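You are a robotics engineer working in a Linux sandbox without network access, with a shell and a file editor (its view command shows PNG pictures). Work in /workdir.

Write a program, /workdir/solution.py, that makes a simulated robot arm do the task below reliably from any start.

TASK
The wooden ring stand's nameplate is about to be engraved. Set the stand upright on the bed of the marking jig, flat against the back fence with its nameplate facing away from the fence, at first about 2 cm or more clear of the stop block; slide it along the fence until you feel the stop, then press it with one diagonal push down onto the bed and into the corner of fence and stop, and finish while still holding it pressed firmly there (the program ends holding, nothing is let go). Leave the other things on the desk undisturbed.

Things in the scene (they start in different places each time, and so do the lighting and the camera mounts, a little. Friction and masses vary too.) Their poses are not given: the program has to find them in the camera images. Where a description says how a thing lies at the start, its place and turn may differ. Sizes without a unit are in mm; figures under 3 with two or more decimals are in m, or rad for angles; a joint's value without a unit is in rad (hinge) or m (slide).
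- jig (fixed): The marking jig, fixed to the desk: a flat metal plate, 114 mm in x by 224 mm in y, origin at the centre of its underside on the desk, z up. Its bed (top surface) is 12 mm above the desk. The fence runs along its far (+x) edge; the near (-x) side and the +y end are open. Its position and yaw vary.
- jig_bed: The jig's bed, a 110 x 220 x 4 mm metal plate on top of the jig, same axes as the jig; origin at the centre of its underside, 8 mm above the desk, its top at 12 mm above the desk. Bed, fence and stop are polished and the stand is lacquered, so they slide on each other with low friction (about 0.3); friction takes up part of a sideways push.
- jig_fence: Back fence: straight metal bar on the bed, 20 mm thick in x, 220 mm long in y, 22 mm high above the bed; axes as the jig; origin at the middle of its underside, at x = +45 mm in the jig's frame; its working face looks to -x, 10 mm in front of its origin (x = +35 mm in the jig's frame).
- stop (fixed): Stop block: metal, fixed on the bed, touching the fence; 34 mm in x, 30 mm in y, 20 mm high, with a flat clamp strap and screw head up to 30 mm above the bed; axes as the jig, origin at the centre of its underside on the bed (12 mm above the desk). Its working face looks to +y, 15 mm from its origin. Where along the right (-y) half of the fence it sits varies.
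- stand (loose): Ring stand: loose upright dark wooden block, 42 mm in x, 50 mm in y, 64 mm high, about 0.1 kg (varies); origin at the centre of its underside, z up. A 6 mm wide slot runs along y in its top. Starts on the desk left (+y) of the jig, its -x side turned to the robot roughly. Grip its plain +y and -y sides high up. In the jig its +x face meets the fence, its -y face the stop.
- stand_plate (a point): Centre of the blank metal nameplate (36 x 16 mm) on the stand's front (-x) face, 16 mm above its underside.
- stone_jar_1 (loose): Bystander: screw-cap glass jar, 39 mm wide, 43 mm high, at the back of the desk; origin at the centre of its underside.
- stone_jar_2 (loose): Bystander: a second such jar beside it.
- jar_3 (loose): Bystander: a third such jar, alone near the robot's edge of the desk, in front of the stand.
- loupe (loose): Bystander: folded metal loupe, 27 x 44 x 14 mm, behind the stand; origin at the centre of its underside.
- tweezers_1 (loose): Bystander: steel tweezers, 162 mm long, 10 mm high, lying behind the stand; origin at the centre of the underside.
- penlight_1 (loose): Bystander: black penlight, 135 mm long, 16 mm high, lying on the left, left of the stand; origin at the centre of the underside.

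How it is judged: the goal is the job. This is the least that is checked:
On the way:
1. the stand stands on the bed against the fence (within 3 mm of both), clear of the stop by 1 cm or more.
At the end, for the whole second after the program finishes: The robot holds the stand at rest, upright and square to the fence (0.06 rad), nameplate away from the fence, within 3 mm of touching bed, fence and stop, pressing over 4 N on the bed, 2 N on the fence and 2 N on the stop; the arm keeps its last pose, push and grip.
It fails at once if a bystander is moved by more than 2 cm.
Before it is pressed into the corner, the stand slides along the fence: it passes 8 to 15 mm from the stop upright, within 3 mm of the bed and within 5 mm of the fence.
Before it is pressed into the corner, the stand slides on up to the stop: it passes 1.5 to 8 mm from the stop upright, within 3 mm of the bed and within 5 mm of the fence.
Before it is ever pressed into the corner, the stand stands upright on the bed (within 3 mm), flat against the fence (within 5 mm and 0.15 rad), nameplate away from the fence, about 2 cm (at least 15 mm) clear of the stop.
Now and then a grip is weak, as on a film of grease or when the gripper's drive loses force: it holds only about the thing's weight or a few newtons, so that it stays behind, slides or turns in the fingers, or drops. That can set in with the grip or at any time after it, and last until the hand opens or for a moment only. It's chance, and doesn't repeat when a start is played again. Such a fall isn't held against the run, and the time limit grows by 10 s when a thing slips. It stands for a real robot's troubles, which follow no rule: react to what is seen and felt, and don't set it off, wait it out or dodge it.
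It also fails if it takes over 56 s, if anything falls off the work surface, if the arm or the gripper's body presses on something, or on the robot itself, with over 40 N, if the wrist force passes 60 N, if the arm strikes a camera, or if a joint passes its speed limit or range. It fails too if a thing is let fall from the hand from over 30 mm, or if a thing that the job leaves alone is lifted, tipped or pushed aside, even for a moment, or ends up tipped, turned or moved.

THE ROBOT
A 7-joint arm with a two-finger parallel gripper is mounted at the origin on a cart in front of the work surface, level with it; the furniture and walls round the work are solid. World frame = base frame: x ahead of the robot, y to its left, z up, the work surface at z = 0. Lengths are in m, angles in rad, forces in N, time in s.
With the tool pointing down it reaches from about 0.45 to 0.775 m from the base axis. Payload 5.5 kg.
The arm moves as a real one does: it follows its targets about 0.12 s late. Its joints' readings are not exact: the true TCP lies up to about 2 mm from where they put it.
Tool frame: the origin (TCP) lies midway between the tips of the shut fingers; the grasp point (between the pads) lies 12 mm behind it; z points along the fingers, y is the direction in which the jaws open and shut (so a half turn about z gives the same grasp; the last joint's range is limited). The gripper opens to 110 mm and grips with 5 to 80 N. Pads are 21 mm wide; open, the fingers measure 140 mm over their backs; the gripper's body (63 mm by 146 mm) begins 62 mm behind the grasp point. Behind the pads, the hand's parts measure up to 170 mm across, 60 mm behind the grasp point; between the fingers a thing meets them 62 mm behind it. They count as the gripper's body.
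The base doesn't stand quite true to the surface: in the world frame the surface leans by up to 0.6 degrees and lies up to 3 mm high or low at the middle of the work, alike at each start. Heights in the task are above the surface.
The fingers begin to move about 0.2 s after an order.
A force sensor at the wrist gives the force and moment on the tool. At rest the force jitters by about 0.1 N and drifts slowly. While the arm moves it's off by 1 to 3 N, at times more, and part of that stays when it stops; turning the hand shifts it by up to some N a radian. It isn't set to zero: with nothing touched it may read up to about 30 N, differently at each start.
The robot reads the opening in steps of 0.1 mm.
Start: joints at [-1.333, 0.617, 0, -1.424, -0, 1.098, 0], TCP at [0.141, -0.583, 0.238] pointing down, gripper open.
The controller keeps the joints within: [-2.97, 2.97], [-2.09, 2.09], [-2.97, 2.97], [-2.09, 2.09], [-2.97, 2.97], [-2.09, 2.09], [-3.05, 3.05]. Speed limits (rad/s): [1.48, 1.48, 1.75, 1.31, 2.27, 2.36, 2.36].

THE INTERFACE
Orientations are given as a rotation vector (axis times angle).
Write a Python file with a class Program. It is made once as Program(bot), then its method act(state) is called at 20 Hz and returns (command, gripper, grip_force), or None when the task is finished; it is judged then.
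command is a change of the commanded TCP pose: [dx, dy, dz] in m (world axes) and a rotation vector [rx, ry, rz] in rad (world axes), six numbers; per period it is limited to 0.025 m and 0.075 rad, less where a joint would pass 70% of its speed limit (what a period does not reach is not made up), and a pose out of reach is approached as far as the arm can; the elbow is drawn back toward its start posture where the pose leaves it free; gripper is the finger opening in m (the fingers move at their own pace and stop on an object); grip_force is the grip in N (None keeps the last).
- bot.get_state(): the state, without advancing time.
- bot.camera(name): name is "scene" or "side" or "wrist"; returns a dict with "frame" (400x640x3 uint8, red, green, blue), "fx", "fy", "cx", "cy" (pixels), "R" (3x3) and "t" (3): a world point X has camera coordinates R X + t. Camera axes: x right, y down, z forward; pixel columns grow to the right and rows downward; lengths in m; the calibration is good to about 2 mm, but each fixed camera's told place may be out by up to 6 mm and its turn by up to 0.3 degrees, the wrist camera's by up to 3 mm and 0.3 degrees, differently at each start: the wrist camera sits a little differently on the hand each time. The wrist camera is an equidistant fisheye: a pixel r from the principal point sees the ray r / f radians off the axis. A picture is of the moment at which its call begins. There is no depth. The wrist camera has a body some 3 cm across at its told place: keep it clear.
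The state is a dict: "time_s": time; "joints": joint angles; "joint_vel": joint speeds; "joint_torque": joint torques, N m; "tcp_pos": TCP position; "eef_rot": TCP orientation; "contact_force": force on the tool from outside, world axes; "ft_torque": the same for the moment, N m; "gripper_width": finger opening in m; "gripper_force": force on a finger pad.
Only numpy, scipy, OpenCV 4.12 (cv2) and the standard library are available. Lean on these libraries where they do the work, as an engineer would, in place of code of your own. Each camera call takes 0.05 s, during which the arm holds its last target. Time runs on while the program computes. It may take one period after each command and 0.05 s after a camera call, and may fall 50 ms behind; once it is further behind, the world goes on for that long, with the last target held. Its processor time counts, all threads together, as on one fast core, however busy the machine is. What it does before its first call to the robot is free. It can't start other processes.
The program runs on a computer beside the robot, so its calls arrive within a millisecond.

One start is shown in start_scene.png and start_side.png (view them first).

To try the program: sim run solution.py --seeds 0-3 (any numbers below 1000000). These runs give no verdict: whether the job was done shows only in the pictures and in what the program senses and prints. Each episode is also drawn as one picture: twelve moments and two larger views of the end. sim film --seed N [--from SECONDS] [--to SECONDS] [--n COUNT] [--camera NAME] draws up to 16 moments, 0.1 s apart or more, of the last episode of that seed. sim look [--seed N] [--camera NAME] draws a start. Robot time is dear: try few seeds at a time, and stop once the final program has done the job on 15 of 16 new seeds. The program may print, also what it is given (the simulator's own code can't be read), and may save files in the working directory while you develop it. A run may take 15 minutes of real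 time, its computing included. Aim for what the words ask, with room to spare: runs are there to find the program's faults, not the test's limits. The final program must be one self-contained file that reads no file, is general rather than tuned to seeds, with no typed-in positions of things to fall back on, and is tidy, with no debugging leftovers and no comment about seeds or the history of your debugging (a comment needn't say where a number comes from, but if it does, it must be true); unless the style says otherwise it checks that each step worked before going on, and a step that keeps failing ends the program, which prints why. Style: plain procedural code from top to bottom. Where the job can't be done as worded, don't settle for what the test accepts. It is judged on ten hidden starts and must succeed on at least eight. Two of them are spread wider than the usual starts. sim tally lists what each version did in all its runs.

```bash
cd /workdir; ls -la; sim --help; nproc
```

View /workdir/start_scene.png

View /workdir/start_side.png

```text
total 720
drwxr-xr-x  3 agent agent   4096 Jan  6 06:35 .
drwxr-xr-x 23 root  root    4096 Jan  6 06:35 ..
drwxr-xr-x  2 agent agent   4096 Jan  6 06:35 pics
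-rw-r--r--  1 agent agent 406308 Jan  1  1970 start_scene.png
-rw-r--r--  1 agent agent 314316 Jan  1  1970 start_side.png
usage: sim [-h] {run,look,film,tally} ...

positional arguments:
  {run,look,film,tally}

options:
  -h, --help            show this help message and exit
4
```

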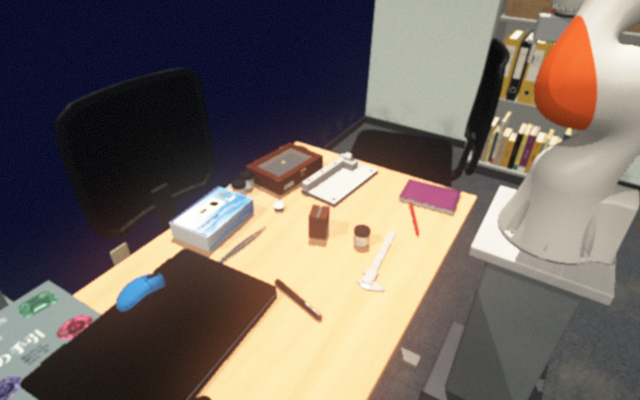

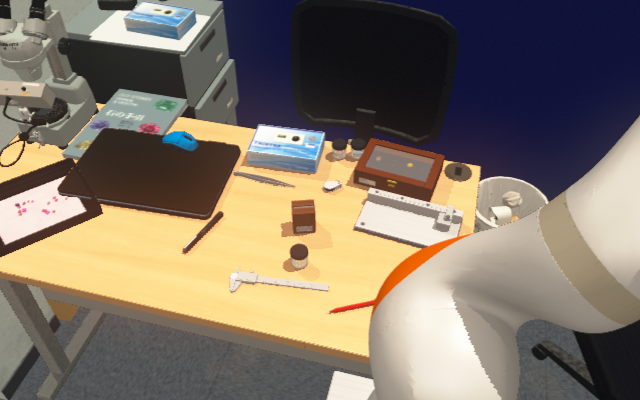

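```bash
cd /workdir; for c in run look film tally; do sim $c --help; done; ls pics; python3 -c "import cv2,scipy,numpy;print(cv2.__version__,scipy.__version__,numpy.__version__)"; python3 -c "import matplotlib"
```

```text
usage: sim run [-h] [--seeds SEEDS] [--film] program

positional arguments:
  program

options:
  -h, --help     show this help message and exit
  --seeds SEEDS
  --film
usage: sim look [-h] [--seed SEED] [--camera CAMERA]

options:
  -h, --help       show this help message and exit
  --seed SEED
  --camera CAMERA
usage: sim film [-h] [--seed SEED] [--from START] [--to STOP] [--n N]
                [--camera CAMERA]

options:
  -h, --help       show this help message and exit
  --seed SEED
  --from START
  --to STOP
  --n N
  --camera CAMERA
usage: sim tally [-h] [program]

positional arguments:
  program

options:
  -h, --help  show this help message and exit
4.12.0 1.16.1 2.3.5
Traceback (most recent call last):
  File "<string>", line 1, in <module>
    import matplotlib
ModuleNotFoundError: No module named 'matplotlib'
```

```bash
cd /workdir; for s in 1 2 3 4 5 6; do sim look --seed $s --camera side; done; sim look --seed 1 --camera wrist; sim look --seed 1; ls pics
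```

```text
picture: /workdir/pics/look_1.png
picture: /workdir/pics/look_2.png
picture: /workdir/pics/look_3.png
picture: /workdir/pics/look_4.png
picture: /workdir/pics/look_5.png
picture: /workdir/pics/look_6.png
picture: /workdir/pics/look_7.png
picture: /workdir/pics/look_8.png
look_1.png
look_2.png
look_3.png
look_4.png
look_5.png
look_6.png
look_7.png
look_8.png
```

```bash
cd /workdir; python3 -c "
import cv2,numpy as np
I=[cv2.imread(f'pics/look_{i}.png') for i in range(1,9)]
print([i.shape for i in I])
cv2.imwrite('m.png',np.vstack([np.hstack(I[k:k+2]) for k in (0,2,4)]))"
```

View /workdir/m.png

View /workdir/pics/look_7.png

```text
[(400, 640, 3), (400, 640, 3), (400, 640, 3), (400, 640, 3), (400, 640, 3), (400, 640, 3), (400, 640, 3), (400, 640, 3)]
```

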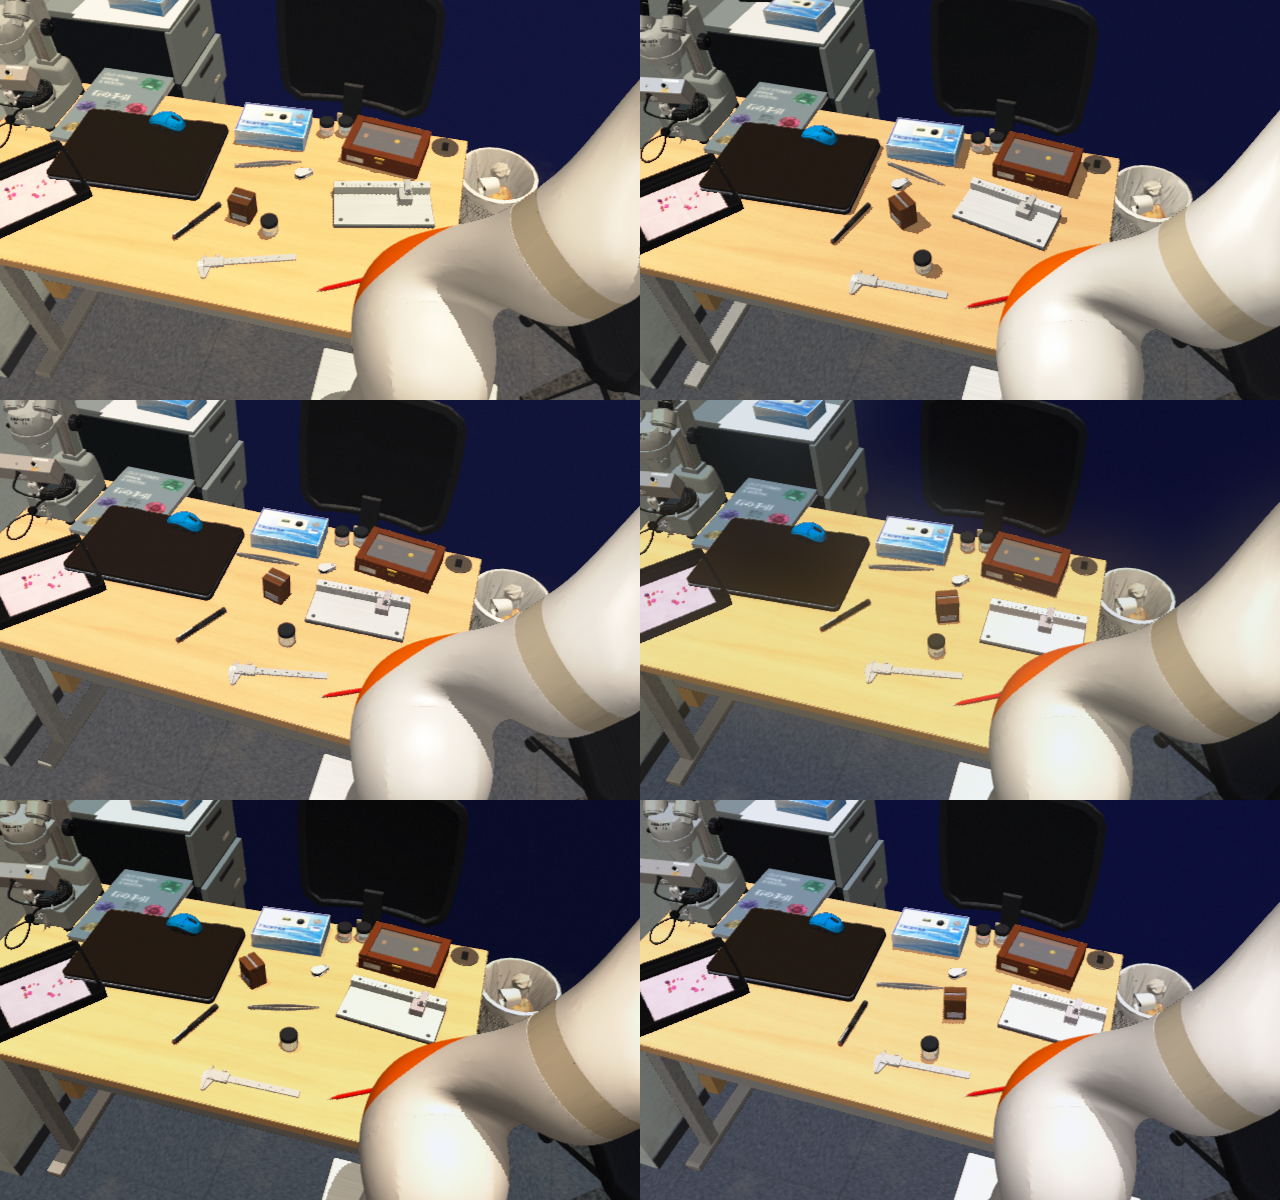

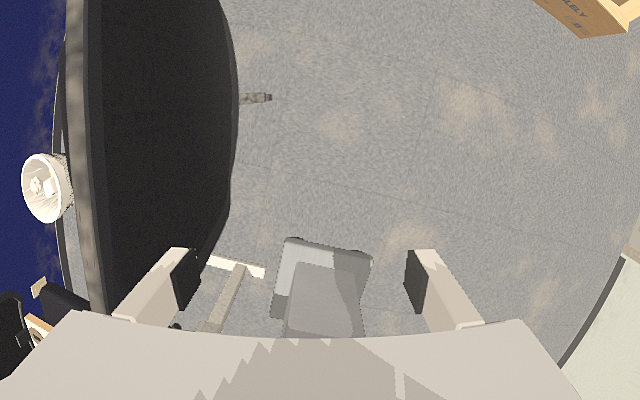

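```bash
cd /workdir; mkdir -p data; cat > p0.py <<'E'
import numpy as np, pickle, glob
class Program:
    def __init__(s,bot):
        st=bot.get_state()
        d={n:bot.camera(n) for n in ('scene','side','wrist')}
        d['st']=st
        n=len(glob.glob('/workdir/data/s_*.pkl'))
        pickle.dump(d,open(f'/workdir/data/s_{n}.pkl','wb'))
        if n==0:
            print(st)
            for k in ('scene','side','wrist'):
                c=d[k];print(k,{a:b for a,b in c.items() if a!='frame'}, -np.array(c['R']).T@c['t'])
    def act(s,st): return None
E
sim run p0.py --seeds 0-1; ls data
```

```text
seed 0: ran (1.45 s)
  peaks (forces smoothed over 0.04 s; joint_speed as a share of its limit): {'wrist_N': 0.02, 'joint_speed': 0.0}
seed 1: ran (1.45 s)
  peaks (forces smoothed over 0.04 s; joint_speed as a share of its limit): {'wrist_N': 0.02, 'joint_speed': 0.0}
  printed:
    {'time_s': 0.0, 'joints': array([-1.33299952e+00,  6.17301416e-01,  5.68089276e-07, -1.42440141e+00,
            7.65733867e-07,  1.09830045e+00, -1.03436810e-06]), 'joint_vel': array([-0.00208648, -0.00014859,  0.00277024,  0.00197137,  0.00150361,
            0.00219961,  0.0011552 ]), 'joint_torque': array([ 3.88410412e-01, -6.00809563e+01, -3.43546354e-01,  2.48416149e+01,
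           -6.24819800e-01, -2.39345136e-02,  4.37070746e-03]), 'tcp_pos': array([ 0.14134358, -0.58313974,  0.23750889]), 'eef_rot': array([ 1.94147956e+00,  2.46828030e+00, -1.54162520e-03]), 'contact_force': array([ 0.76212234, -4.86015565, -2.2043958 ]), 'ft_torque': array([-0.0563882 , -0.01434665, -0.01317096]), 'gripper_force': 0.0, 'gripper_width': 0.11053199999999999}
    scene {'fx': 429.72490395119945, 'fy': 429.72490395119945, 'cx': 320.71456330873514, 'cy': 202.86395798595206, 'R': array([[-8.49064847e-01, -5.28288560e-01, -2.89987934e-04],
           [-3.04617699e-01,  4.90029592e-01, -8.16749078e-01],
           [ 4.31621297e-01, -6.93384595e-01, -5.76992946e-01]]), 't': array([0.59722983, 0.04369355, 1.03107931])} [0.07536089 1.00903307 0.63078535]
    side {'fx': 593.8054515554833, 'fy': 593.8054515554833, 'cx': 316.8360518275304, 'cy': 195.67184992056045, 'R': array([[ 0.23262729, -0.97248874, -0.01225555],
           [-0.72325216, -0.16455563, -0.670692  ],
           [ 0.6502237 ,  0.16488512, -0.74163471]]), 't': array([0.1293774 , 0.41565491, 0.98993134])} [-0.37315021  0.03099147  1.01452946]
    wrist {'fx': 309.70691628693146, 'fy': 309.70691628693146, 'cx': 320.9401806848759, 'cy': 201.14139418276318, 'R': array([[-9.72015404e-01, -2.34916805e-01,  3.85764491e-04],
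           [-2.23480412e-01,  9.25198676e-01,  3.06698410e-01],
           [-7.24055194e-02,  2.98029369e-01, -9.51806670e-01]]), 't': array([-0.00887276,  0.53181169,  0.56580135])} [ 0.15119218 -0.66274125  0.37543112]
2 run
s_0.pkl
s_1.pkl
```

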